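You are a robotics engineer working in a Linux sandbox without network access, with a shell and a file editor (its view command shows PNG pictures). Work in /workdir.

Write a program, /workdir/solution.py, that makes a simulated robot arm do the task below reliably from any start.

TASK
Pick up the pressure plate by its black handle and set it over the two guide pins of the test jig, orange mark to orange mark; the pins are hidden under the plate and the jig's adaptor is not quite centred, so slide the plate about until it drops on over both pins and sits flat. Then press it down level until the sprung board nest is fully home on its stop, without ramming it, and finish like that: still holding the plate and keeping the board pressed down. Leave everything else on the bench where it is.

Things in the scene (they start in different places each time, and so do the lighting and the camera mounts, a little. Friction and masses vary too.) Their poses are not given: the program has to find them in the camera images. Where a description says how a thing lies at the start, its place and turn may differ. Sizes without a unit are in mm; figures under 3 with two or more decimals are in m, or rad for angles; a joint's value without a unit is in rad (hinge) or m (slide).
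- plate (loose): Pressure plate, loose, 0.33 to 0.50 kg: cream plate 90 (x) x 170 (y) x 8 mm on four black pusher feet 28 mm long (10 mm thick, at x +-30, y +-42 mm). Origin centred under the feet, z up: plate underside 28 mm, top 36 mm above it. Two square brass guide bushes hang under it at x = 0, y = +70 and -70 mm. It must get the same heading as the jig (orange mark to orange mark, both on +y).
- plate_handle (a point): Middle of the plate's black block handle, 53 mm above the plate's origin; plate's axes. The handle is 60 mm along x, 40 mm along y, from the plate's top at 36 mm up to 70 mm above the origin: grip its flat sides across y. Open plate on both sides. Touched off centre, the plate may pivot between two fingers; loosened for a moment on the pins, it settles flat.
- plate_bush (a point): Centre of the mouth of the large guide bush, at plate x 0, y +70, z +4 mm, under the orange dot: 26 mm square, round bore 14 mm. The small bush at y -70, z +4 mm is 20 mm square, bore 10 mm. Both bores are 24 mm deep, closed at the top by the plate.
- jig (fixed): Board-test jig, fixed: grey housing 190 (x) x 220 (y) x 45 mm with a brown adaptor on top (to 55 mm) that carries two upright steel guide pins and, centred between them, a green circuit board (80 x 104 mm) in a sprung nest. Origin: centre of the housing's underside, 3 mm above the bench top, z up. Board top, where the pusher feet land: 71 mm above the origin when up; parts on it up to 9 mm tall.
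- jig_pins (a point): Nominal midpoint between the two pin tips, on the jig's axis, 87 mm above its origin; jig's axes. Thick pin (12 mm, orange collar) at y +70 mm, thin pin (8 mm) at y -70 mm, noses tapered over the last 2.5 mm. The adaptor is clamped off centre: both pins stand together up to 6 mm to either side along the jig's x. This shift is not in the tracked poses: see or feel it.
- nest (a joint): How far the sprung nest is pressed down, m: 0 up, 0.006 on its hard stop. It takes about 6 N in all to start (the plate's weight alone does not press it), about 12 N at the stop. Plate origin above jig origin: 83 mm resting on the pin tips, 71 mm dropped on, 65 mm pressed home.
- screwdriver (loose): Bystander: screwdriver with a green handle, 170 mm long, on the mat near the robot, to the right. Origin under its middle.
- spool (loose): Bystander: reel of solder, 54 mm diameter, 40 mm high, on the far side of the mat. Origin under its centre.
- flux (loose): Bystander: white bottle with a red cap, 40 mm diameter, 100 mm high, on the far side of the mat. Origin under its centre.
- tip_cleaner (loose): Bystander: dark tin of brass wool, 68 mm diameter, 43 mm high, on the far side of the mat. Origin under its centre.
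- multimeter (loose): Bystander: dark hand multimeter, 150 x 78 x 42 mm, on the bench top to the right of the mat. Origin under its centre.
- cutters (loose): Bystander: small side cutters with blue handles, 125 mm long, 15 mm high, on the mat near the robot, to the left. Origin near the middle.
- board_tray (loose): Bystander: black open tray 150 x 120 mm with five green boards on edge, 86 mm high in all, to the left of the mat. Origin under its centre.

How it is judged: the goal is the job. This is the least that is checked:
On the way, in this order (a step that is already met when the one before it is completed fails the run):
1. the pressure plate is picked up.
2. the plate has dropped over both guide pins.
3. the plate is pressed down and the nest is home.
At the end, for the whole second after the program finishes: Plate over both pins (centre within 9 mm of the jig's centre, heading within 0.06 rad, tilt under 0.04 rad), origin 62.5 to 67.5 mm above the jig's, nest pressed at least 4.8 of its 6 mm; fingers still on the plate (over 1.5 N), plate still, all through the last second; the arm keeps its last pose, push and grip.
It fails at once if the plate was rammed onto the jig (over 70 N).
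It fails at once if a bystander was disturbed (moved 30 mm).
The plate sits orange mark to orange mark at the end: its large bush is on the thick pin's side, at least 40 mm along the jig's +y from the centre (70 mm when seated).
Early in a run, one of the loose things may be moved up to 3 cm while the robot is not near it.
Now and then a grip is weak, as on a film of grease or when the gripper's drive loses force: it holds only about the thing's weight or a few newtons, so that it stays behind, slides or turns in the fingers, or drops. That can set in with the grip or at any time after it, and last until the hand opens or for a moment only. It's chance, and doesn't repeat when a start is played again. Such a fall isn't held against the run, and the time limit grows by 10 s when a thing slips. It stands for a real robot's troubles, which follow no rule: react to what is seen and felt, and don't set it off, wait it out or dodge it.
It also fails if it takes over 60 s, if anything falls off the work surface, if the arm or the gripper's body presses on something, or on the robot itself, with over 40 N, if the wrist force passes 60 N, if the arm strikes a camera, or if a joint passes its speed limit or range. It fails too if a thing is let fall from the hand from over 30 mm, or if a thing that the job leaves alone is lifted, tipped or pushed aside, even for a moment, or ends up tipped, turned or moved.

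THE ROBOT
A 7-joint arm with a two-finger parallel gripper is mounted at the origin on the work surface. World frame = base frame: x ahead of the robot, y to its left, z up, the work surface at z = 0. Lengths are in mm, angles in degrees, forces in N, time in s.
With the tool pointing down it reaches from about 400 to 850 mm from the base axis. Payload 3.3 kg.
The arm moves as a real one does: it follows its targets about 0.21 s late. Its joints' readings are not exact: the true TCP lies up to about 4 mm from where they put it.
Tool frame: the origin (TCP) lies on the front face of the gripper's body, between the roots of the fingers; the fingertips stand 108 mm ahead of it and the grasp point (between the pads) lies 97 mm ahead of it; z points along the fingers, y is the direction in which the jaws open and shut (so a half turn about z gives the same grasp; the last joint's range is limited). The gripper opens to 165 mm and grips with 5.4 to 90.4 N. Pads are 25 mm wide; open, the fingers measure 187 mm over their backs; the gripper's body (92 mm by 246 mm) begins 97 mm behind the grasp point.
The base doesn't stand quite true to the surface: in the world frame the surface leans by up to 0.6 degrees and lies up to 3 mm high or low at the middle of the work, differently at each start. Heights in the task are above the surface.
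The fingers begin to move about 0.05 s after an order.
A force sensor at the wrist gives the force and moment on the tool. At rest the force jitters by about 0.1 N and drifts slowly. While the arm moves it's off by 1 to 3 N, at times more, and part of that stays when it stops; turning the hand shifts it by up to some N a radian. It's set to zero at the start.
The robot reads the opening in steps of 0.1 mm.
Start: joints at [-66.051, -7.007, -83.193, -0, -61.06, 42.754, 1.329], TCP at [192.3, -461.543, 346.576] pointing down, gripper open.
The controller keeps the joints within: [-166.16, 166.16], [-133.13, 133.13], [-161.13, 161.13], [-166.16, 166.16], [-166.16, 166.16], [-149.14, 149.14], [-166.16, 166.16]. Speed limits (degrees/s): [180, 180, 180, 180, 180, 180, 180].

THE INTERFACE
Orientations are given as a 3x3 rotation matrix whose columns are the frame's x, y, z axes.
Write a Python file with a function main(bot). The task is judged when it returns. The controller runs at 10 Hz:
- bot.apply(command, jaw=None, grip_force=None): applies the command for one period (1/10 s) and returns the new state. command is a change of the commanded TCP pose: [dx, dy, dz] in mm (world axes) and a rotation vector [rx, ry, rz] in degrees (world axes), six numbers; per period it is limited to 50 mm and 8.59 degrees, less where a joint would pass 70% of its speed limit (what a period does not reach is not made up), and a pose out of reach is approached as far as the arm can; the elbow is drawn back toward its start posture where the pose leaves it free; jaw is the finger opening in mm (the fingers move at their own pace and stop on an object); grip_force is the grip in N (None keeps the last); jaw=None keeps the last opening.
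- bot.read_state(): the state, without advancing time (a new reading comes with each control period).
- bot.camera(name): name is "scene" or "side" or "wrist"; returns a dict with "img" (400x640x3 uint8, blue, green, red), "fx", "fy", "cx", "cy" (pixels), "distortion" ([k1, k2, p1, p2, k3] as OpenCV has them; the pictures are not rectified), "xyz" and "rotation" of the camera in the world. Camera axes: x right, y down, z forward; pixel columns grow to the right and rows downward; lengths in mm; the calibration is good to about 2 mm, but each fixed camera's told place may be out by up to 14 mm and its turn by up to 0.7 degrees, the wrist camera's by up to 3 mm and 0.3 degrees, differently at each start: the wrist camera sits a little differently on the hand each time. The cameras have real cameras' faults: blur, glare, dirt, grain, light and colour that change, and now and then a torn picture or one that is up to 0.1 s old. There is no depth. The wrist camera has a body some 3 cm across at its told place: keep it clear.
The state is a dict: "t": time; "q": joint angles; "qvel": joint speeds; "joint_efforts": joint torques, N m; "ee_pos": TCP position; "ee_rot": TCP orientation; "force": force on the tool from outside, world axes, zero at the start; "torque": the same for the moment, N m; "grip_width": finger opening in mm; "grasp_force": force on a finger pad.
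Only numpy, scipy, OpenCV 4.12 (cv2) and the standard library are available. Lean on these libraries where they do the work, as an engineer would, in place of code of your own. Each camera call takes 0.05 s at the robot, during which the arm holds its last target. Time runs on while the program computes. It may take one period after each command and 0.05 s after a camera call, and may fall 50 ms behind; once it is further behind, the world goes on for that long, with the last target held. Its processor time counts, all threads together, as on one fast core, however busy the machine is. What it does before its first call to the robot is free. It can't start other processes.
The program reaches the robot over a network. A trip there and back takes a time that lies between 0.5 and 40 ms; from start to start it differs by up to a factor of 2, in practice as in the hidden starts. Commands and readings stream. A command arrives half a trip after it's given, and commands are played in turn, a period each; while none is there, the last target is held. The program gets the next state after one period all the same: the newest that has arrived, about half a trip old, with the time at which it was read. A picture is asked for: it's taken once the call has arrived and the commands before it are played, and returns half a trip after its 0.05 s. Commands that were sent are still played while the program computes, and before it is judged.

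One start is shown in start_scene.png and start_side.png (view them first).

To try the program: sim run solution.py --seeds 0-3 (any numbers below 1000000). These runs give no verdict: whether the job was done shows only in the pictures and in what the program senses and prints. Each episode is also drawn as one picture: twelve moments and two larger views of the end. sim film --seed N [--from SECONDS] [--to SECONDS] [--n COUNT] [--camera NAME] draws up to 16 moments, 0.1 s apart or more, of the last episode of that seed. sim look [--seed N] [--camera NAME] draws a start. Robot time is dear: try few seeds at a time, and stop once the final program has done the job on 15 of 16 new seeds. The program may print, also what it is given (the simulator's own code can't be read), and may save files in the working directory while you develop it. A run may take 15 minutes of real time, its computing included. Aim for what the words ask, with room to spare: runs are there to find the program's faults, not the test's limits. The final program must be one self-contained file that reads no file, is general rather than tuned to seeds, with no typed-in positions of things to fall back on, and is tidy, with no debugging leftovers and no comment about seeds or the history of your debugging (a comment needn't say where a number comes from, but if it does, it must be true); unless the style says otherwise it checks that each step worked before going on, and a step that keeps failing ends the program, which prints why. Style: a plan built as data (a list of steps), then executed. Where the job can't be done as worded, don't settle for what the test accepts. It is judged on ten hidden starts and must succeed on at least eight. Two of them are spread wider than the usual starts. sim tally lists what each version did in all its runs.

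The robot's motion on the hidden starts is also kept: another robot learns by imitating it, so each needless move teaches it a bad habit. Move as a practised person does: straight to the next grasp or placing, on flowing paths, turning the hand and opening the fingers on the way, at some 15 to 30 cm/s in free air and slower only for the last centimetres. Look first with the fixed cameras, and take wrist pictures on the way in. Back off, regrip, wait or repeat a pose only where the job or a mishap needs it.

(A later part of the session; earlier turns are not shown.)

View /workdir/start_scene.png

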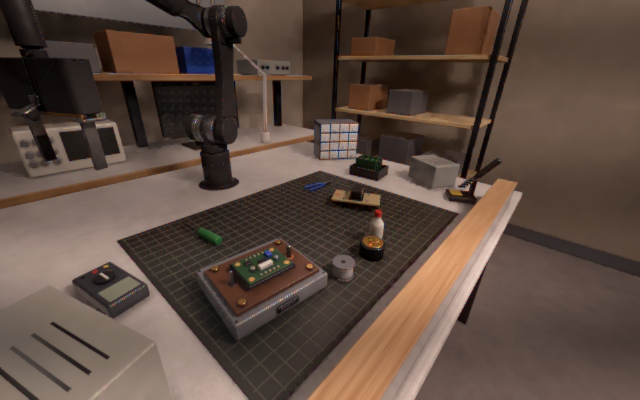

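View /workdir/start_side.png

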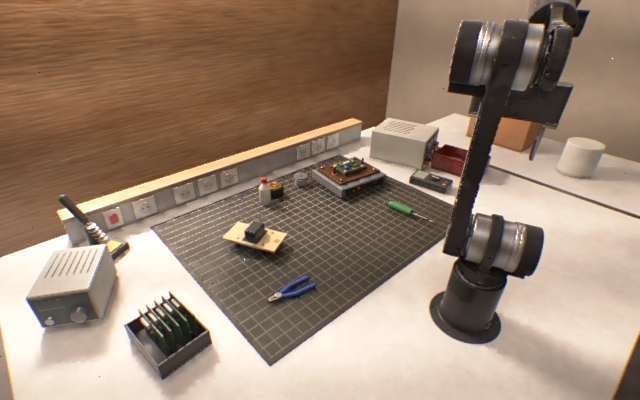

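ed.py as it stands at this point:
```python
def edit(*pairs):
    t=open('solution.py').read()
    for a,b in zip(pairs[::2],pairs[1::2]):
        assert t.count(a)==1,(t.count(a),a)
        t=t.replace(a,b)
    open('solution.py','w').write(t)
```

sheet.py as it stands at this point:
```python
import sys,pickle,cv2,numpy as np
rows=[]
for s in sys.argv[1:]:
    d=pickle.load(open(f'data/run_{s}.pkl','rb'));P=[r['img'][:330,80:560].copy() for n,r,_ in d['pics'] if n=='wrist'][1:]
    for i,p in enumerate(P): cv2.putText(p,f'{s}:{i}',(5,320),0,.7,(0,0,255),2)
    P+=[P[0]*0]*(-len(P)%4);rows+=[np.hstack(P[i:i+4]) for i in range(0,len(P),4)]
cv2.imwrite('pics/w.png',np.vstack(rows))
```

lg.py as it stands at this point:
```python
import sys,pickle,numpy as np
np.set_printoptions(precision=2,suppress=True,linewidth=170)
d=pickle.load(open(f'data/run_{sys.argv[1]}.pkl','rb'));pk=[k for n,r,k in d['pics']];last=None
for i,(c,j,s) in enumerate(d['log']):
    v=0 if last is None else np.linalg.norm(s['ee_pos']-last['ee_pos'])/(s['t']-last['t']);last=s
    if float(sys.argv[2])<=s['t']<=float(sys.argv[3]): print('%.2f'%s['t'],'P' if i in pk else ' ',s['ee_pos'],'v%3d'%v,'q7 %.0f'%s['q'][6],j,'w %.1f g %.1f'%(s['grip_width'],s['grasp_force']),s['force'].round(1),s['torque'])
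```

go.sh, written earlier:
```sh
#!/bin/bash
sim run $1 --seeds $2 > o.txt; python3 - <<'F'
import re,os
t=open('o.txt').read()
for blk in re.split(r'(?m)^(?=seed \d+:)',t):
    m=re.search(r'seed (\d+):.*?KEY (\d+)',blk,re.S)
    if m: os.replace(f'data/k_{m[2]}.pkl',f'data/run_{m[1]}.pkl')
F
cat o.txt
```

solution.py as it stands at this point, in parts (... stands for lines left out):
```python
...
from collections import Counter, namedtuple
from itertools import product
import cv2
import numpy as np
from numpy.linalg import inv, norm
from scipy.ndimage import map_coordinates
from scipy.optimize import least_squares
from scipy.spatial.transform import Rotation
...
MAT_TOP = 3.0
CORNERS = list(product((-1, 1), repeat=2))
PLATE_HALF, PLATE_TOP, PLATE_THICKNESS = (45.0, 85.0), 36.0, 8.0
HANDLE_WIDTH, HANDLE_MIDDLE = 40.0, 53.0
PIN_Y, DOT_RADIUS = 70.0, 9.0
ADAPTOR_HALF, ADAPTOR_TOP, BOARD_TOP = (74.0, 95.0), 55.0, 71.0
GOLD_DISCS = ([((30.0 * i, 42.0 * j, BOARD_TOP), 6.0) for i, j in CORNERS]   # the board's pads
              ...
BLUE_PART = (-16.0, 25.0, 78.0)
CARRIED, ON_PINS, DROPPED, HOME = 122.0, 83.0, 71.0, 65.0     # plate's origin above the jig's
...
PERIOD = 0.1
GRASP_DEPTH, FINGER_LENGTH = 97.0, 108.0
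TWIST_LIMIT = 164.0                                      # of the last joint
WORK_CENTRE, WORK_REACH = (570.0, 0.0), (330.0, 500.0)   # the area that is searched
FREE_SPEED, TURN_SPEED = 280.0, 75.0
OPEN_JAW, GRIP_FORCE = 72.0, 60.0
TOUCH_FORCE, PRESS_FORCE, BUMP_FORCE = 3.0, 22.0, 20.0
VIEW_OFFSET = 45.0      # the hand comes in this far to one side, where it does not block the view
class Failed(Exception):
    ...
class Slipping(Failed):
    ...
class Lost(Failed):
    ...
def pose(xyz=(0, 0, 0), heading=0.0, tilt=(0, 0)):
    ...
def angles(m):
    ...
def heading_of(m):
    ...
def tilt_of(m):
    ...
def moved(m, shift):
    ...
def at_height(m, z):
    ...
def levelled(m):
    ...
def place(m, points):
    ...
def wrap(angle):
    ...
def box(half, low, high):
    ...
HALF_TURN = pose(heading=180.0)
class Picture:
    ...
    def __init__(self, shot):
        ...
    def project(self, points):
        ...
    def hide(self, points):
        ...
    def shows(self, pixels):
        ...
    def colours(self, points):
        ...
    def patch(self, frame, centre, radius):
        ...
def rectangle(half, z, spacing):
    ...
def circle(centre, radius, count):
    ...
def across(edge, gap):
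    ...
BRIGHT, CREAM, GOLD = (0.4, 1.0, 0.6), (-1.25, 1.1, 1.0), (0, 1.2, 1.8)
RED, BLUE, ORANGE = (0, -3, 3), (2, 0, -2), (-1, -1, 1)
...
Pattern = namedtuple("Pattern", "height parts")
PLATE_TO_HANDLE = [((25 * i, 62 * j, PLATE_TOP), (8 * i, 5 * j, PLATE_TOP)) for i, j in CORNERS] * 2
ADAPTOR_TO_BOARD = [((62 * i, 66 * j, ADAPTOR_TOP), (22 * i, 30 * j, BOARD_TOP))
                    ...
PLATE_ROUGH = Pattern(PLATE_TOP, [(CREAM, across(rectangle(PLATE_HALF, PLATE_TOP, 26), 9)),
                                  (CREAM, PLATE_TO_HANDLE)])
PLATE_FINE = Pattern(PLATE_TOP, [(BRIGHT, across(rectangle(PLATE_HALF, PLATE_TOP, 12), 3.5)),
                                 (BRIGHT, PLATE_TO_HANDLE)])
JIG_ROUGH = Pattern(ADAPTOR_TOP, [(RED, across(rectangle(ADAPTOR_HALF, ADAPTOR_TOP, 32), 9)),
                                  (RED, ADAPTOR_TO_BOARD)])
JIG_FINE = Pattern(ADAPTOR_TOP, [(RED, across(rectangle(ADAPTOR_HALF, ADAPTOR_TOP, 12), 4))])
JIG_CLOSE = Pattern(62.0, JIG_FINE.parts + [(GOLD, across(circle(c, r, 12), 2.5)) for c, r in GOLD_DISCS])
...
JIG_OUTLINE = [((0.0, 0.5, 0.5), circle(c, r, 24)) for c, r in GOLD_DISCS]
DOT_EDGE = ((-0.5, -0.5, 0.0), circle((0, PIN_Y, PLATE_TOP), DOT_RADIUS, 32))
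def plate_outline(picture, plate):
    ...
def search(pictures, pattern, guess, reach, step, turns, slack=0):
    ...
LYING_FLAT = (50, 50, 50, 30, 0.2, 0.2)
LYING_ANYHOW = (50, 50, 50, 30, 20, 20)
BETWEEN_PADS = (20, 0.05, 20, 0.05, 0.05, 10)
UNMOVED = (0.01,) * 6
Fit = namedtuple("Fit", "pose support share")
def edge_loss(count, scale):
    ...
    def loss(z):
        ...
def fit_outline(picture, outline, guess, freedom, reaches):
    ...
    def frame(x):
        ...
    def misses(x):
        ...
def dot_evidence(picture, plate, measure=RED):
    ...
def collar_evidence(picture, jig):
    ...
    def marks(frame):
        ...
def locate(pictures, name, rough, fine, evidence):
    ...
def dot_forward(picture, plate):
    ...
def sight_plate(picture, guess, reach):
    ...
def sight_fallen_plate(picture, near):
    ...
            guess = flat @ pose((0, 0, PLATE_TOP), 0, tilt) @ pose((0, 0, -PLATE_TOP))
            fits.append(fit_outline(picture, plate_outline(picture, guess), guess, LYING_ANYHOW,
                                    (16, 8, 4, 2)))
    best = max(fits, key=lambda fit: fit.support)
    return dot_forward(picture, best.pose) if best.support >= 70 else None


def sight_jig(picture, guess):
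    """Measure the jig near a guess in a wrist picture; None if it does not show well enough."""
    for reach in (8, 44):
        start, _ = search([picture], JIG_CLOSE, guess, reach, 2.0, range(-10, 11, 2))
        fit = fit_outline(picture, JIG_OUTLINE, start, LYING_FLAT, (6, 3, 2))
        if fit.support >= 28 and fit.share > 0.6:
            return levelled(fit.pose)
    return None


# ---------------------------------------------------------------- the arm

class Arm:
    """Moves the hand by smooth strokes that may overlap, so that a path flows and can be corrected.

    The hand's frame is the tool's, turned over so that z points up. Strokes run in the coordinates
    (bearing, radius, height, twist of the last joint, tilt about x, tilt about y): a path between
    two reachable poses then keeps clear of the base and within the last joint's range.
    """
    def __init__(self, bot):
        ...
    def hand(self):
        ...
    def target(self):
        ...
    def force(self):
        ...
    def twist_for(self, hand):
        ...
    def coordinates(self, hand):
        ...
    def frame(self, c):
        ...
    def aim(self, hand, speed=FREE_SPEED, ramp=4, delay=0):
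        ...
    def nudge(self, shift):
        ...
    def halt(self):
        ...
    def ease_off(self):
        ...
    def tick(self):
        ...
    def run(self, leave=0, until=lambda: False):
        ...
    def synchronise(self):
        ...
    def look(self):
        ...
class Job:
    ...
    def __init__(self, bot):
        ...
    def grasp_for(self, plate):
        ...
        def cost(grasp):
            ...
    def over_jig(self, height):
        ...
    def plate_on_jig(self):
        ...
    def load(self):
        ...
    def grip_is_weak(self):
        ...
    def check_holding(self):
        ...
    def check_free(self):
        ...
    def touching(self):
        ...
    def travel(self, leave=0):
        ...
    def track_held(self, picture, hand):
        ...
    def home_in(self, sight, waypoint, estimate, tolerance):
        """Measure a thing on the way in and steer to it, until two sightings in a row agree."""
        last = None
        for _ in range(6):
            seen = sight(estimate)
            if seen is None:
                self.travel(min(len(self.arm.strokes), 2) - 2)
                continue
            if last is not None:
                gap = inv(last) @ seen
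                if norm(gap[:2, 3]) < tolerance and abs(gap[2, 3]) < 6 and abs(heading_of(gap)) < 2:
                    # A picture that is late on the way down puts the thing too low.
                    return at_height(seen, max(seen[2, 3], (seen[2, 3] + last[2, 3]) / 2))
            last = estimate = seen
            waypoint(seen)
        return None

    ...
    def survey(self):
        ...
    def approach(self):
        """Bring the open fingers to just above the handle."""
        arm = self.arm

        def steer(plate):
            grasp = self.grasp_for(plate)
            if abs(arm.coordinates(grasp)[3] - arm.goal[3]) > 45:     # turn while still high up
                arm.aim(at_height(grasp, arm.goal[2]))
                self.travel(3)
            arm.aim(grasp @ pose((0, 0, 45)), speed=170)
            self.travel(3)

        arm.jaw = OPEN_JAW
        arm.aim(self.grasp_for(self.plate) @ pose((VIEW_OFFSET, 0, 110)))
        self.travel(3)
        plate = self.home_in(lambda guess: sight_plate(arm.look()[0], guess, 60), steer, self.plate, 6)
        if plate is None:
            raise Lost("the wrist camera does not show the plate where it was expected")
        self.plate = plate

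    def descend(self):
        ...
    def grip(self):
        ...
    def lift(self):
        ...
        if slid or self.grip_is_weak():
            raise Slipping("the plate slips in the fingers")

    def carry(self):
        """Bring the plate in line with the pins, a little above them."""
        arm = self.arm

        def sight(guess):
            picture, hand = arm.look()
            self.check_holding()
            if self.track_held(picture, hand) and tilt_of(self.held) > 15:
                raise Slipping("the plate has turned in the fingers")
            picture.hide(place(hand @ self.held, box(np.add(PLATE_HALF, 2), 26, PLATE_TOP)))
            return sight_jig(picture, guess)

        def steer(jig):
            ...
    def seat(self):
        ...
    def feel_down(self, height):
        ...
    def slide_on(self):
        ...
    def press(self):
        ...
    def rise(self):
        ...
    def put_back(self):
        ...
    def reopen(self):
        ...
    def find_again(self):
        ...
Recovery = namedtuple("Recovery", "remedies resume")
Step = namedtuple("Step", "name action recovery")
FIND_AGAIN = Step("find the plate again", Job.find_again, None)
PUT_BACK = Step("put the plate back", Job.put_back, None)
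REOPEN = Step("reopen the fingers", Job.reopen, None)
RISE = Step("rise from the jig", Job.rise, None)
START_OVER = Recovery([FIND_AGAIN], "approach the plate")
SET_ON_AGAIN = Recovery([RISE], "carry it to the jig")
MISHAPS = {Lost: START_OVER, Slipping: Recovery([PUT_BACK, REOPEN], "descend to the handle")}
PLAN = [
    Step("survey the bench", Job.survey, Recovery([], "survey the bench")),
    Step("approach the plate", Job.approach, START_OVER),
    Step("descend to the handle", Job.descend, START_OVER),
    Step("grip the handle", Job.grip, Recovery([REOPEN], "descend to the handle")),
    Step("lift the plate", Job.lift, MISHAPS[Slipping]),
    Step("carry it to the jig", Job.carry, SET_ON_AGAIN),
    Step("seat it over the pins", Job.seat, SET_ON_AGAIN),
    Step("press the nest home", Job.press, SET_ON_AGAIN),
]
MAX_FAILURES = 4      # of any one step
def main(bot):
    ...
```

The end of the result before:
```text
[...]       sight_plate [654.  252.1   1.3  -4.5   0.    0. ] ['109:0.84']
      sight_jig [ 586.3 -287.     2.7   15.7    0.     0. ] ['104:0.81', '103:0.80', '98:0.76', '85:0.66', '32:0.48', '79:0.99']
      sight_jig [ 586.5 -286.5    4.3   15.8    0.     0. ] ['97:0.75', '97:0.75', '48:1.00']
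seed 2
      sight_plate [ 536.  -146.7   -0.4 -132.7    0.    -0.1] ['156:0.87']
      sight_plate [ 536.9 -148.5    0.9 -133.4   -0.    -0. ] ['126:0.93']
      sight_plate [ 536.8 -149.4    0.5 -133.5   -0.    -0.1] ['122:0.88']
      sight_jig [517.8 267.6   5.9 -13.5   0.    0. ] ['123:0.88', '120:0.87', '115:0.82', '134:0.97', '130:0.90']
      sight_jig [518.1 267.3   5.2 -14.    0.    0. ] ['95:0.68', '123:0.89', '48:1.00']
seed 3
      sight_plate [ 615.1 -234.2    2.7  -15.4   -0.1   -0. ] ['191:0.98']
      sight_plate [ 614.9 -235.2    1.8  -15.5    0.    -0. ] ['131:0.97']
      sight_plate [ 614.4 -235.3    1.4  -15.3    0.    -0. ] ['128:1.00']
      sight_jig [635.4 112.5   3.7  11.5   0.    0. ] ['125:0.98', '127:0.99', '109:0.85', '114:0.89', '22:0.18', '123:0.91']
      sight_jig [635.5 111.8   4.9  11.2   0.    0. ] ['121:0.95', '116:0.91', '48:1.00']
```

```bash
cd /workdir; python3 - <<'E'
from ed import edit
t=open('solution.py').read()
edit(t[t.index("    for reach in (8, 44):"):t.index("\n\n# ---------------------------------------------------------------- the arm")],
'''    guess, _ = search([picture], JIG_CLOSE, guess, reach, 2.0, range(-10, 11, 2))
    fit = fit_outline(picture, JIG_OUTLINE, guess, LYING_FLAT, (6, 3, 2))
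    return levelled(fit.pose) if fit.support >= 28 and fit.share > 0.55 else None
''',"def sight_jig(picture, guess):","def sight_jig(picture, guess, reach):",
"seen = sight(estimate)","seen = sight(estimate, 54 if last is None else 24)",
"lambda guess: sight_plate(arm.look()[0], guess, 60), steer, self.plate, 6)","lambda *where: sight_plate(arm.look()[0], *where), steer, self.plate, 6)",
"def sight(guess):","def sight(guess, reach):","return sight_jig(picture, guess)","return sight_jig(picture, guess, reach)")
E
cat solution.py trace.py rec.py > dev.py; ./go.sh dev.py 4-9 | grep -v -E "locate|survey|KEY|drawn|printed"
```

```text
seed 4: ran (13.33 s, 0.05 s of it while the program computed)
  peaks (forces smoothed over 0.04 s; joint_speed as a share of its limit): {'wrist_N': 15.73, 'joint_speed': 0.28}
          sight_plate [ 529.8 -285.6    3.5 -129.9    0.    -0. ] ['134:0.90']
          sight_plate [ 530.  -286.6    5.4 -130.5   -0.     0. ] ['140:1.00']
      [2.7] approach the plate q7 -79 F [ 0.7  0.7 -0.2] held None rel None
      [3.6] descend to the handle q7 -77 F [ 1.   1.1 -0.4] held None rel None
          sight_plate [ 530.  -287.7    4.8 -130.    -0.     0.1] ['126:0.90']
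      [4.2] grip the handle q7 -77 F [-0.4 -0.6  3.7] held [  -0.2    0.2 -152.8    0.5   -0.1   -0.3] rel [  -5.5 -402.6    1.8 -116.    -0.     0. ]
      [5.1] lift the plate q7 -77 F [ 0.6  1.6 -3.2] held [  -0.2    0.2 -152.8    0.5   -0.1   -0.3] rel [  -4.  -401.9   88.2 -115.9   -0.    -0.1]
          sight_jig [651.2  91.1   4.8 -13.9   0.    0. ] ['119:0.85', '123:0.88', '78:0.56', '100:0.71', '125:0.96']
          sight_jig [651.4  90.3   4.7 -14.1   0.    0. ] ['82:0.59', '115:0.82', '48:1.00']
      [7.7] carry it to the jig q7 -157 F [ 0.5  0.4 -4.2] held [  -0.2    0.2 -152.8    0.5   -0.1   -0.3] rel [-0.5  0.7 98.2  0.2 -0.1  0.2]
      [10.0] seat it over the pins q7 -157 F [-0.2  0.3  2.3] held [  -0.2    0.2 -152.8    0.5   -0.1   -0.3] rel [ 0.4  0.  69.6  0.  -0.   0. ]
      [12.0] press the nest home q7 -157 F [-1.5 -0.6 15.7] held [  -0.2    0.2 -152.8    0.5   -0.1   -0.3] rel [ 0.6  0.  63.5  0.  -0.  -0.1]
    Done: the plate is over both pins and pressed home with 20 N.
seed 5: ran (18.58 s, 0.37 s of it while the program computed)
  peaks (forces smoothed over 0.04 s; joint_speed as a share of its limit): {'wrist_N': 18.45, 'joint_speed': 0.25}
          sight_plate [ 635.9 -107.5  -23.   -89.8    0.    -0. ] ['98:0.69']
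          sight_plate None ['19:0.12']
          sight_plate [ 633.5 -107.6  -16.4  -89.9    0.    -0. ] ['77:0.75']
          sight_plate None ['20:0.53']
          sight_plate None ['0:0.00']
          sight_plate None ['0:0.00']
      [4.9] approach the plate q7 82 F [ 0.1  0.2 -0.5] held None rel None
    4.9 s, approach the plate: the wrist camera does not show the plate where it was expected
          sight_fallen_plate [549.5 -72.2   0.  -73.4   1.1   0.4] ['141:0.95', '96:0.68', '89:0.65', '141:0.95', '105:0.71', '95:0.68', '72:0.71', '70:0.62', '78:0.67', '90:0.65', '80:0.66']
          sight_plate [549.7 -72.8  -0.2 -73.3   0.    0. ] ['141:0.92']
          sight_plate [550.7 -73.6   0.1 -73.3   0.    0. ] ['136:1.00']
      [8.1] approach the plate q7 69 F [ 0.8 -0.2 -0.3] held None rel None
      [9.1] descend to the handle q7 67 F [ 0.2 -0.2  0.1] held None rel None
          sight_plate [549.7 -73.3  -1.  -73.6   0.    0. ] ['87:0.70']
      [9.7] grip the handle q7 67 F [0.4 0.2 3.2] held [   3.6    1.4 -153.1  179.9    0.2   -0.5] rel [ -36.2 -237.4   -4.   -67.6    0.     0. ]
      [10.5] lift the plate q7 67 F [-0.7 -0.  -3.1] held [   3.6    1.4 -153.1  179.9    0.2   -0.5] rel [ -37.4 -237.9   86.6  -67.6   -0.     0.2]
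          sight_jig [617.3 154.    2.4  -5.9   0.    0. ] ['77:0.62', '96:0.77', '72:0.58', '80:0.65', '86:0.97']
          sight_jig [618.  153.4   3.5  -6.    0.    0. ] ['72:0.58', '81:0.65', '48:1.00']
      [12.8] carry it to the jig q7 21 F [-0.3 -0.8 -3.6] held [   3.6    1.4 -153.1  179.9    0.2   -0.5] rel [ -2.3  -1.3 102.6   0.   -0.2   0.1]
      [15.4] seat it over the pins q7 21 F [-3.1  0.7  2.6] held [   3.6    1.4 -153.1  179.9    0.2   -0.5] rel [ 0.3 -1.3 68.8  0.  -0.1  0. ]
      [17.3] press the nest home q7 21 F [-6.9 -0.1 15.3] held [   3.6    1.4 -153.1  179.9    0.2   -0.5] rel [ 0.3 -1.3 62.7  0.  -0.1  0. ]
    Done: the plate is over both pins and pressed home with 20 N.
seed 6: ran (14.87 s, 0.05 s of it while the program computed)
  peaks (forces smoothed over 0.04 s; joint_speed as a share of its limit): {'wrist_N': 16.21, 'joint_speed': 0.34}
          sight_plate [ 677.7  -78.7    5.7 -160.    -0.1   -0.1] ['181:0.93']
          sight_plate [ 702.2  -83.     7.3 -160.3   -0.     0. ] ['138:0.87']
          sight_plate [ 702.5  -83.1    6.9 -160.5   -0.     0. ] ['129:0.96']
      [3.7] approach the plate q7 -26 F [-0.1 -0.2 -0.4] held None rel None
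      [4.7] descend to the handle q7 -25 F [-0.8 -0.  -0.1] held None rel None
          sight_plate [ 702.5  -84.6    6.4 -160.4    0.     0. ] ['136:0.99']
      [5.3] grip the handle q7 -25 F [-2.1  0.2  2.9] held [   1.1    1.1 -151.5    0.    -0.    -0.3] rel [ 225.9 -315.4    3.4 -156.4   -0.     0. ]
      [6.2] lift the plate q7 -25 F [-1.5 -0.3 -2.9] held [   1.1    1.1 -151.5    0.    -0.    -0.3] rel [ 226.7 -315.6   88.8 -156.4   -0.    -0. ]
          sight_jig [485.5 244.3   9.9  -3.7   0.    0. ] ['104:0.75', '119:0.86', '121:0.88', '123:0.89', '140:0.97']
          sight_jig [485.8 244.7   9.8  -4.    0.    0. ] ['113:0.82', '121:0.88', '47:0.98']
      [9.4] carry it to the jig q7 -149 F [ 0.4 -0.7 -4.9] held [   1.1    1.1 -151.5    0.    -0.    -0.3] rel [  3.4  -0.5 101.7   0.4  -0.    0. ]
      [11.8] seat it over the pins q7 -148 F [-0.9 -1.8  2.4] held [   1.1    1.1 -151.5    0.    -0.    -0.3] rel [ 0.1 -0.1 69.4 -0.   0.  -0. ]
      [13.5] press the nest home q7 -148 F [-2.8 -3.  15.6] held [   1.1    1.1 -151.5    0.    -0.    -0.3] rel [ 0.4 -0.1 63.6 -0.   0.1 -0.1]
    Done: the plate is over both pins and pressed home with 20 N.
seed 7: ran (15.67 s, 0.06 s of it while the program computed)
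  peaks (forces smoothed over 0.04 s; joint_speed as a share of its limit): {'wrist_N': 16.46, 'joint_speed': 0.53}
          sight_plate [ 580.9  299.7    9.3 -121.1   -0.     0. ] ['106:1.00']
          sight_plate [ 580.5  299.6    7.4 -121.1    0.    -0. ] ['134:0.95']
      [5.0] approach the plate q7 150 F [ 0.  -0.   0.9] held None rel None
      [6.0] descend to the handle q7 150 F [-0.1 -0.4 -0.3] held None rel None
          sight_plate [ 580.7  300.4    6.7 -120.7    0.    -0. ] ['94:0.75']
      [6.6] grip the handle q7 150 F [-0.2 -0.   2.7] held [   3.3    0.  -153.8 -179.4   -0.1   -0.3] rel [ -33.1  433.2    3.7 -110.7    0.    -0. ]
      [7.4] lift the plate q7 150 F [ 0.  -0.3 -4.3] held [   3.3    0.  -153.8 -179.4   -0.1   -0.3] rel [ -31.9  434.1   89.8 -110.8    0.1   -0.1]
          sight_jig [ 539.7 -142.4    5.1   -8.8    0.     0. ] ['75:0.60', '80:0.63', '100:0.80', '117:0.93', '107:0.89']
          sight_jig [ 539.5 -141.7    5.    -9.1    0.     0. ] ['100:0.80', '119:0.94', '48:1.00']
      [10.3] carry it to the jig q7 -4 F [-0.2  0.5 -4.5] held [   3.3    0.  -153.8 -179.4   -0.1   -0.3] rel [ -0.1   0.1 100.1   0.2  -0.   -0. ]
      [12.6] seat it over the pins q7 -4 F [-1.7  0.3  1.7] held [   3.3    0.  -153.8 -179.4   -0.1   -0.3] rel [ 0.2 -0.1 69.3 -0.  -0.  -0.1]
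      [14.3] press the nest home q7 -4 F [-4.8  0.7 15.8] held [   3.3    0.  -153.8 -179.4   -0.1   -0.3] rel [ 0.2 -0.1 63.3 -0.  -0.  -0.1]
    Done: the plate is over both pins and pressed home with 20 N.
seed 8: ran (13.83 s, 0.06 s of it while the program computed)
  peaks (forces smoothed over 0.04 s; joint_speed as a share of its limit): {'wrist_N': 16.16, 'joint_speed': 0.39}
          sight_plate [ 573.2 -202.2    3.1   79.8    0.     0. ] ['137:0.93']
          sight_plate [ 573.3 -202.9    4.2   79.4   -0.    -0. ] ['138:1.00']
      [3.2] approach the plate q7 -100 F [ 0.9  0.8 -0.7] held None rel None
      [4.1] descend to the handle q7 -98 F [ 0.9  0.8 -0.7] held None rel None
          sight_plate [ 572.5 -204.3    3.3   79.3   -0.     0. ] ['89:0.70']
      [4.7] grip the handle q7 -98 F [0.8 1.1 3.5] held [   0.4   -0.7 -153.2 -179.9   -0.1   -0.2] rel [  16.2 -454.2    0.2   69.1   -0.    -0. ]
      [5.6] lift the plate q7 -98 F [ 0.1  0.2 -3.5] held [   0.4   -0.7 -153.2 -179.9   -0.1   -0.2] rel [  17.  -453.4   87.8   69.3   -0.    -0. ]
          sight_jig [485.1 249.1   4.3  10.    0.    0. ] ['79:0.62', '80:0.62', '73:0.57', '50:0.39', '118:0.98']
          sight_jig [485.2 248.7   4.5  10.    0.    0. ] ['63:0.49', '72:0.56', '48:1.00']
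      [8.5] carry it to the jig q7 18 F [-0.1  0.5 -4.4] held [   0.4   -0.7 -153.2 -179.9   -0.1   -0.2] rel [ -0.5  -0.2 102.8   0.1  -0.    0.1]
      [10.8] seat it over the pins q7 18 F [-0.2 -0.5  2.1] held [   0.4   -0.7 -153.2 -179.9   -0.1   -0.2] rel [ 0.4  1.1 69.2  0.2  0.  -0. ]
      [12.5] press the nest home q7 18 F [-2.8 -1.5 15.7] held [   0.4   -0.7 -153.2 -179.9   -0.1   -0.2] rel [ 0.5  1.1 63.5  0.2  0.  -0.1]
    Done: the plate is over both pins and pressed home with 21 N.
seed 9: ran (15.69 s, 0.06 s of it while the program computed)
  peaks (forces smoothed over 0.04 s; joint_speed as a share of its limit): {'wrist_N': 16.73, 'joint_speed': 0.46}
          sight_plate [625.5 122.3   2.8 -95.6  -0.   -0. ] ['76:0.97']
          sight_plate [625.3 121.4   3.3 -95.5   0.    0. ] ['143:1.00']
      [4.5] approach the plate q7 109 F [ 1.1 -0.2 -1.2] held None rel None
      [5.5] descend to the handle q7 108 F [ 0.3  0.1 -0.6] held None rel None
          sight_plate [623.6 123.3   1.7 -96.1  -0.    0. ] ['98:0.79']
      [6.0] grip the handle q7 108 F [ 0.4 -0.1  1.9] held [   2.6    2.6 -153.9  179.4    0.1   -0.2] rel [  47.9  166.9   -1.4 -106.1   -0.     0. ]
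      [6.9] lift the plate q7 108 F [ 0.2 -0.2 -2.5] held [   2.6    2.6 -153.9  179.4    0.1   -0.2] rel [  46.6  166.9   87.4 -106.1   -0.     0.2]
          sight_jig [636.1 -98.1   4.3  10.1   0.    0. ] ['90:0.73', '90:0.73', '49:0.40', '64:0.52', '144:1.00']
          sight_jig [636.6 -97.9   4.2   9.8   0.    0. ] ['68:0.55', '75:0.60', '48:1.00']
      [9.9] carry it to the jig q7 -18 F [-0.8 -0.2 -2.8] held [   2.6    2.6 -153.9  179.4    0.1   -0.2] rel [ -3.    0.  102.9   0.2  -0.1   0.1]
      [12.5] seat it over the pins q7 -18 F [-2.5  0.2  3.3] held [   2.6    2.6 -153.9  179.4    0.1   -0.2] rel [-0.3 -0.4 68.9 -0.  -0.2 -0.1]
      [14.4] press the nest home q7 -18 F [-4.5 -0.  15.8] held [   2.6    2.6 -153.9  179.4    0.1   -0.2] rel [-0.1 -0.5 63.1 -0.  -0.2 -0.1]
    Done: the plate is over both pins and pressed home with 20 N.
6 run
```

```bash
cd /workdir; python3 sheet.py 5; ls pics | tail -8; python3 lg.py 8 2 14
```

View /workdir/pics/w.png

```text
look_1.png
look_2.png
look_3.png
look_4.png
td0.png
td1.png
w.png
w2.png
2.07   [ 466.68 -356.3   287.36] v226 q7 -74 72.0 w 72.0 g 0.0 [ 0.5  0.1 -1. ] [-0.03  0.   -0.01]
2.17   [ 484.53 -342.52  283.3 ] v229 q7 -79 72.0 w 72.0 g 0.0 [ 2.  -0.7  0.1] [-0.04 -0.01  0.  ]
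2.27   [ 502.04 -327.93  279.25] v231 q7 -84 72.0 w 72.0 g 0.0 [ 1.8  1.  -1.2] [-0.04 -0.01  0.  ]
2.44 P [ 529.8  -301.06  272.79] v223 q7 -92 72.0 w 72.0 g 0.0 [ 3.7  4.2 -0.6] [ 0.27 -0.17  0.01]
2.54   [ 540.23 -291.    270.15] v147 q7 -96 72.0 w 72.0 g 0.0 [ 1.3  0.6 -0.2] [-0.01 -0.01  0.  ]
2.64   [ 549.83 -280.78  267.09] v143 q7 -99 72.0 w 72.0 g 0.0 [ 1.5 -0.2 -1.9] [-0.05 -0.04  0.  ]
2.74   [ 557.55 -269.87  263.55] v138 q7 -101 72.0 w 72.0 g 0.0 [-1.5  0.8 -1.8] [-0.01  0.01  0.01]
2.84   [ 564.41 -259.69  259.26] v129 q7 -102 72.0 w 72.0 g 0.0 [ 2.6 -0.2  0.2] [ 0.   -0.1   0.02]
2.94   [ 566.83 -251.06  250.36] v126 q7 -102 72.0 w 72.0 g 0.0 [ 1.9  0.1 -0.4] [-0.01 -0.01  0.  ]
3.04   [ 568.11 -242.02  238.92] v146 q7 -101 72.0 w 72.0 g 0.0 [-0.8 -0.5  0.3] [-0.03 -0.    0.01]
3.23 P [ 569.8  -225.15  221.77] v131 q7 -100 72.0 w 72.0 g 0.0 [ 0.9  0.8 -0.7] [-0.01  0.01 -0.  ]
3.33   [ 570.99 -216.98  215.78] v101 q7 -100 72.0 w 72.0 g 0.0 [1.1 1.1 0.4] [-0.01 -0.01 -0.  ]
3.42   [ 571.87 -210.9   209.14] v 90 q7 -99 72.0 w 72.0 g 0.0 [0.6 1.7 0.6] [ 0.06 -0.02 -0.  ]
3.52   [ 572.26 -206.55  202.67] v 78 q7 -99 72.0 w 72.0 g 0.0 [ 0.5  1.7 -0.9] [ 0.02 -0.   -0.01]
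3.62   [ 572.65 -204.49  196.95] v 60 q7 -98 72.0 w 72.0 g 0.0 [0.4 1.3 0.6] [ 0.    0.01 -0.  ]
3.73   [ 573.07 -203.88  190.07] v 69 q7 -98 72.0 w 72.0 g 0.0 [1.  0.6 1.2] [-0.01 -0.01 -0.  ]
3.83   [ 572.98 -203.74  181.26] v 88 q7 -98 72.0 w 72.0 g 0.0 [ 1.5  0.4 -0.6] [-0.01 -0.   -0.  ]
3.92   [ 572.84 -203.71  172.28] v 89 q7 -98 72.0 w 72.0 g 0.0 [ 2.1  0.5 -1.2] [-0.03 -0.   -0.  ]
4.03   [ 572.7  -203.74  164.79] v 74 q7 -98 72.0 w 72.0 g 0.0 [ 0.6  1.6 -0.2] [-0.02  0.01 -0.  ]
4.12   [ 572.62 -203.86  159.94] v 48 q7 -98 72.0 w 72.0 g 0.0 [ 0.9  0.8 -0.7] [-0.03 -0.    0.  ]
4.22   [ 572.65 -204.1   157.57] v 23 q7 -98 0.0 w 70.0 g 0.0 [ 0.5  1.1 -0. ] [-0.01 -0.01  0.  ]
4.33   [ 572.68 -204.41  156.65] v  9 q7 -98 0.0 w 49.6 g 0.0 [1.1 0.9 0. ] [-0.02 -0.01  0.  ]
4.42   [ 572.79 -204.65  156.47] v  3 q7 -98 0.0 w 39.8 g 60.0 [1.3 1.  1.2] [0.07 0.06 0.  ]
4.53   [ 572.81 -204.64  156.47] v  0 q7 -98 0.0 w 39.8 g 60.0 [1.2 1.  1.7] [ 0.05  0.17 -0.  ]
4.70 P [ 572.8  -204.63  156.45] v  0 q7 -98 0.0 w 39.8 g 60.0 [0.8 1.1 3.5] [0.06 0.25 0.  ]
4.80   [ 572.83 -204.56  156.45] v  0 q7 -98 0.0 w 39.8 g 60.0 [0.5 0.3 3.8] [-0.13  0.34 -0.03]
4.90   [ 572.88 -204.44  156.45] v  1 q7 -98 0.0 w 39.8 g 60.0 [ 0.6 -0.1  3.7] [-0.2   0.34 -0.02]
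5.00   [ 572.89 -204.19  156.53] v  2 q7 -98 0.0 w 39.8 g 60.0 [ 0.7  0.3 -3.4] [-0.09  0.04  0.  ]
5.10   [ 571.01 -203.17  160.61] v 46 q7 -98 0.0 w 39.8 g 60.0 [ 0.1  1.4 -7.6] [-0.03  0.   -0.02]
5.20   [ 570.27 -202.81  173.71] v131 q7 -98 0.0 w 39.8 g 60.0 [-0.2  0.9 -6.1] [-0.02  0.06 -0.  ]
5.30   [ 572.76 -203.58  192.45] v189 q7 -98 0.0 w 39.8 g 60.0 [-0.   0.9 -5.3] [-0.04 -0.01 -0.  ]
5.40   [ 574.26 -204.05  212.96] v205 q7 -98 0.0 w 39.8 g 60.0 [ 0.7 -0.3 -5.7] [-0.05 -0.05 -0.01]
5.58 P [ 573.39 -203.73  244.02] v177 q7 -98 0.0 w 39.8 g 60.0 [ 0.1  0.2 -3.5] [-0.02 -0.   -0.  ]
5.67   [ 572.81 -203.45  255.06] v110 q7 -98 0.0 w 39.8 g 60.0 [-0.6  0.  -5.5] [-0.04  0.01 -0.  ]
5.78   [ 572.8  -202.13  264.91] v 99 q7 -98 0.0 w 39.8 g 60.0 [ 0.9 -0.4 -3.9] [-0.18  0.04  0.  ]
5.88   [ 574.35 -196.01  271.64] v 92 q7 -96 0.0 w 39.8 g 60.0 [-0.2 -0.7 -4.4] [-0.28  0.06  0.01]
5.97   [ 576.59 -181.68  276.24] v152 q7 -93 0.0 w 39.8 g 60.0 [ 1.7 -2.3 -5.2] [-0.24  0.06  0.  ]
6.08   [ 578.21 -159.45  279.09] v224 q7 -88 0.0 w 39.8 g 60.0 [-0.4 -1.9 -4.9] [-0.15  0.01  0.01]
6.17   [ 578.61 -132.57  279.79] v268 q7 -82 0.0 w 39.8 g 60.0 [ 1.9  0.9 -4. ] [-0.07 -0.01  0.01]
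6.28   [ 577.76 -103.92  280.05] v286 q7 -75 0.0 w 39.8 g 60.0 [ 0.9  0.6 -4.5] [-0.04 -0.02 -0.01]
6.38   [575.42 -74.8  280.18] v292 q7 -68 0.0 w 39.8 g 60.0 [ 1.9  1.5 -5.4] [-0.03 -0.02  0.01]
6.47   [571.59 -45.68 280.23] v293 q7 -61 0.0 w 39.8 g 60.0 [ 1.1 -0.2 -4.2] [-0.01 -0.01  0.  ]
6.58   [566.29 -16.67 280.26] v294 q7 -54 0.0 w 39.8 g 60.0 [ 2.4  1.1 -5.6] [-0.02  0.   -0.  ]
6.67   [559.52  12.11 280.29] v295 q7 -47 0.0 w 39.8 g 60.0 [ 1.1  1.3 -4.7] [-0.03 -0.01 -0.  ]
6.78   [551.34  39.24 280.32] v283 q7 -41 0.0 w 39.8 g 60.0 [ 1.3  0.8 -3.5] [-0.03  0.   -0.  ]
6.88   [541.89  65.49 280.33] v278 q7 -34 0.0 w 39.8 g 60.0 [-0.5 -1.3 -3.8] [-0.01  0.    0.01]
6.97   [531.21  90.87 280.35] v275 q7 -27 0.0 w 39.8 g 60.0 [ 1.3 -0.2 -4.6] [-0.01  0.01  0.01]
7.08   [519.35 115.36 280.37] v272 q7 -20 0.0 w 39.8 g 60.0 [ 2.6  0.6 -5.9] [-0.    0.01  0.01]
7.17   [506.33 138.9  280.39] v268 q7 -13 0.0 w 39.8 g 60.0 [ 1.7  0.4 -3.9] [-0.    0.    0.01]
7.28   [492.22 161.42 280.41] v265 q7 -6 0.0 w 39.8 g 60.0 [ 2.1 -0.2 -6.7] [-0.    0.    0.01]
7.38   [477.09 182.85 280.42] v262 q7 1 0.0 w 39.8 g 60.0 [ 0.4  0.6 -6.7] [ 0.03  0.03 -0.  ]
7.56 P [451.83 212.87 280.44] v214 q7 11 0.0 w 39.8 g 60.0 [ 0.   1.3 -4.1] [0.06 0.14 0.01]
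7.66   [443.72 222.35 280.46] v124 q7 15 0.0 w 39.8 g 60.0 [-0.4  1.8 -5.2] [0.06 0.1  0.02]
7.76   [438.37 229.45 280.46] v 88 q7 17 0.0 w 39.8 g 60.0 [-0.6  1.8 -3.8] [0.04 0.27 0.  ]
7.86   [437.86 233.49 279.33] v 42 q7 18 0.0 w 39.8 g 60.0 [-1.6  0.5 -5. ] [-0.03  0.31  0.  ]
7.96   [445.3  237.29 278.12] v 84 q7 19 0.0 w 39.8 g 60.0 [-0.8 -0.1 -4.2] [-0.07  0.12  0.  ]
8.06   [456.59 241.84 276.51] v122 q7 19 0.0 w 39.8 g 60.0 [ 0.5  0.8 -4.8] [0.02 0.04 0.  ]
8.16   [468.22 245.38 273.37] v125 q7 19 0.0 w 39.8 g 60.0 [ 0.2 -0.6 -4.5] [-0.01  0.    0.01]
8.26   [478.03 248.   269.34] v109 q7 19 0.0 w 39.8 g 60.0 [ 2.3  0.6 -5.1] [ 0.09 -0.15  0.01]
8.36   [482.55 247.89 265.08] v 62 q7 19 0.0 w 39.8 g 60.0 [ 1.2  1.  -4.9] [ 0.03 -0.03  0.  ]
8.53 P [484.68 248.1  260.58] v 28 q7 18 0.0 w 39.8 g 60.0 [-0.1  0.5 -4.4] [-0.02  0.07  0.01]
8.63   [485.91 248.87 258.03] v 29 q7 18 0.0 w 39.8 g 60.0 [ 0.8  0.7 -3.8] [ 0.   -0.01  0.02]
8.73   [486.01 248.98 254.86] v 31 q7 18 0.0 w 39.8 g 60.0 [ 1.   1.  -4.7] [ 0.  0. -0.]
8.83   [485.17 248.72 251.77] v 32 q7 18 0.0 w 39.8 g 60.0 [-0.1  0.2 -5.3] [-0.04  0.09  0.02]
8.93   [485.13 248.88 248.87] v 29 q7 18 0.0 w 39.8 g 60.0 [ 1.2  0.4 -5.5] [-0.01  0.01  0.02]
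9.03   [485.12 248.98 246.55] v 23 q7 18 0.0 w 39.8 g 60.0 [ 1.3  0.1 -5. ] [-0.01  0.03  0.01]
9.13   [485.08 249.04 244.76] v 17 q7 18 0.0 w 39.8 g 60.0 [ 1.2 -0.4 -4.6] [-0.01  0.03  0.01]
9.23   [485.06 249.18 243.24] v 15 q7 18 0.0 w 39.8 g 60.0 [ 0.6  0.2 -4.9] [-0.    0.03  0.01]
9.33   [485.05 249.25 241.84] v 14 q7 18 0.0 w 39.8 g 60.0 [ 0.6  0.5 -4.6] [-0.01  0.03  0.01]
9.43   [485.04 249.28 240.46] v 13 q7 18 0.0 w 39.8 g 60.0 [ 0.5  0.4 -5. ] [-0.01  0.03  0.01]
9.53   [485.03 249.29 239.09] v 13 q7 18 0.0 w 39.8 g 60.0 [ 0.2  0.7 -4.8] [-0.    0.03  0.01]
9.63   [485.03 249.31 237.74] v 13 q7 18 0.0 w 39.8 g 60.0 [ 0.6  0.3 -4.5] [-0.01  0.03  0.  ]
9.73   [485.02 249.3  236.4 ] v 13 q7 18 0.0 w 39.8 g 60.0 [ 0.6  0.1 -4.3] [-0.03  0.06  0.01]
9.83   [484.99 249.29 235.06] v 13 q7 18 0.0 w 39.8 g 60.0 [ 1.   0.2 -4.4] [-0.03  0.04  0.01]
9.93   [485.   249.29 233.72] v 13 q7 18 0.0 w 39.8 g 60.0 [ 0.8  0.5 -4.4] [-0.03  0.05  0.01]
10.03   [484.99 249.29 232.38] v 13 q7 18 0.0 w 39.8 g 60.0 [ 0.5  0.2 -4.8] [-0.03  0.05 -0.  ]
10.13   [484.99 249.29 231.05] v 13 q7 18 0.0 w 39.8 g 60.0 [ 0.4  0.4 -4.5] [-0.04  0.06  0.  ]
10.23   [484.99 249.29 229.72] v 13 q7 18 0.0 w 39.8 g 60.0 [ 0.7  0.  -4.5] [-0.03  0.07 -0.01]
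10.33   [484.99 249.28 228.61] v 11 q7 18 0.0 w 39.8 g 60.0 [ 0.8  0.1 -4.8] [-0.04  0.07 -0.01]
10.43   [485.   249.29 227.8 ] v  8 q7 18 0.0 w 39.8 g 60.0 [ 0.6  0.2 -4.5] [-0.05  0.07  0.  ]
10.53   [485.03 249.3  227.45] v  3 q7 18 0.0 w 39.8 g 60.0 [ 0.4 -0.  -1.2] [-0.17  0.23 -0.  ]
10.63   [485.07 249.3  227.38] v  0 q7 18 0.0 w 39.8 g 60.0 [-0.1 -0.3  2. ] [-0.26  0.45 -0.  ]
10.73   [485.06 249.29 227.16] v  2 q7 18 0.0 w 39.8 g 60.0 [-0.2 -0.4  2. ] [-0.29  0.47 -0.01]
10.83   [485.06 249.29 226.99] v  1 q7 18 0.0 w 39.8 g 60.0 [-0.2 -0.5  2.1] [-0.3   0.48 -0.  ]
10.93   [485.05 249.29 226.86] v  1 q7 18 0.0 w 39.8 g 60.0 [-0.4 -0.4  2.1] [-0.3   0.49 -0.01]
11.03   [485.04 249.28 226.66] v  1 q7 18 0.0 w 39.8 g 60.0 [-0.2 -0.5  2.5] [-0.32  0.51  0.  ]
11.13   [485.06 249.29 226.18] v  4 q7 18 0.0 w 39.8 g 60.0 [-0.3 -0.5  2.7] [-0.33  0.51  0.  ]
11.23   [485.08 249.29 225.51] v  6 q7 18 0.0 w 39.8 g 60.0 [-0.5 -0.3  3.5] [-0.33  0.56 -0.01]
11.33   [485.09 249.3  224.78] v  7 q7 18 0.0 w 39.8 g 60.0 [-0.5 -0.6  4.2] [-0.35  0.59 -0.01]
11.43   [485.1  249.3  224.02] v  7 q7 18 0.0 w 39.8 g 60.0 [-0.7 -0.2  4.7] [-0.35  0.64 -0.02]
11.53   [485.11 249.3  223.24] v  7 q7 18 0.0 w 39.8 g 60.0 [-0.4 -0.6  5.3] [-0.38  0.66 -0.03]
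11.63   [485.11 249.3  222.52] v  7 q7 18 0.0 w 39.8 g 60.0 [-0.4 -0.6  5.8] [-0.38  0.71 -0.02]
11.73   [485.11 249.3  221.86] v  6 q7 18 0.0 w 39.8 g 60.0 [-0.6 -0.6  6.8] [-0.41  0.74 -0.02]
11.83   [485.11 249.3  221.32] v  5 q7 18 0.0 w 39.8 g 60.0 [-1.  -0.9  7.2] [-0.42  0.76 -0.02]
11.93   [485.11 249.29 221.26] v  0 q7 18 0.0 w 39.8 g 60.0 [-1.6 -1.  10.6] [-0.5   0.93 -0.02]
12.03   [485.12 249.29 221.24] v  0 q7 18 0.0 w 39.8 g 60.0 [-2.  -1.2 12.5] [-0.55  1.02 -0.03]
12.13   [485.12 249.29 221.23] v  0 q7 18 0.0 w 39.8 g 60.0 [-2.4 -1.3 14. ] [-0.57  1.1  -0.04]
12.23   [485.12 249.3  221.22] v  0 q7 18 0.0 w 39.8 g 60.0 [-2.6 -1.4 14.9] [-0.61  1.16 -0.04]
12.33   [485.12 249.3  221.21] v  0 q7 18 0.0 w 39.8 g 60.0 [-2.7 -1.4 15.4] [-0.61  1.18 -0.03]
12.51 P [485.12 249.3  221.21] v  0 q7 18 0.0 w 39.8 g 60.0 [-2.8 -1.5 15.7] [-0.64  1.21 -0.03]
```

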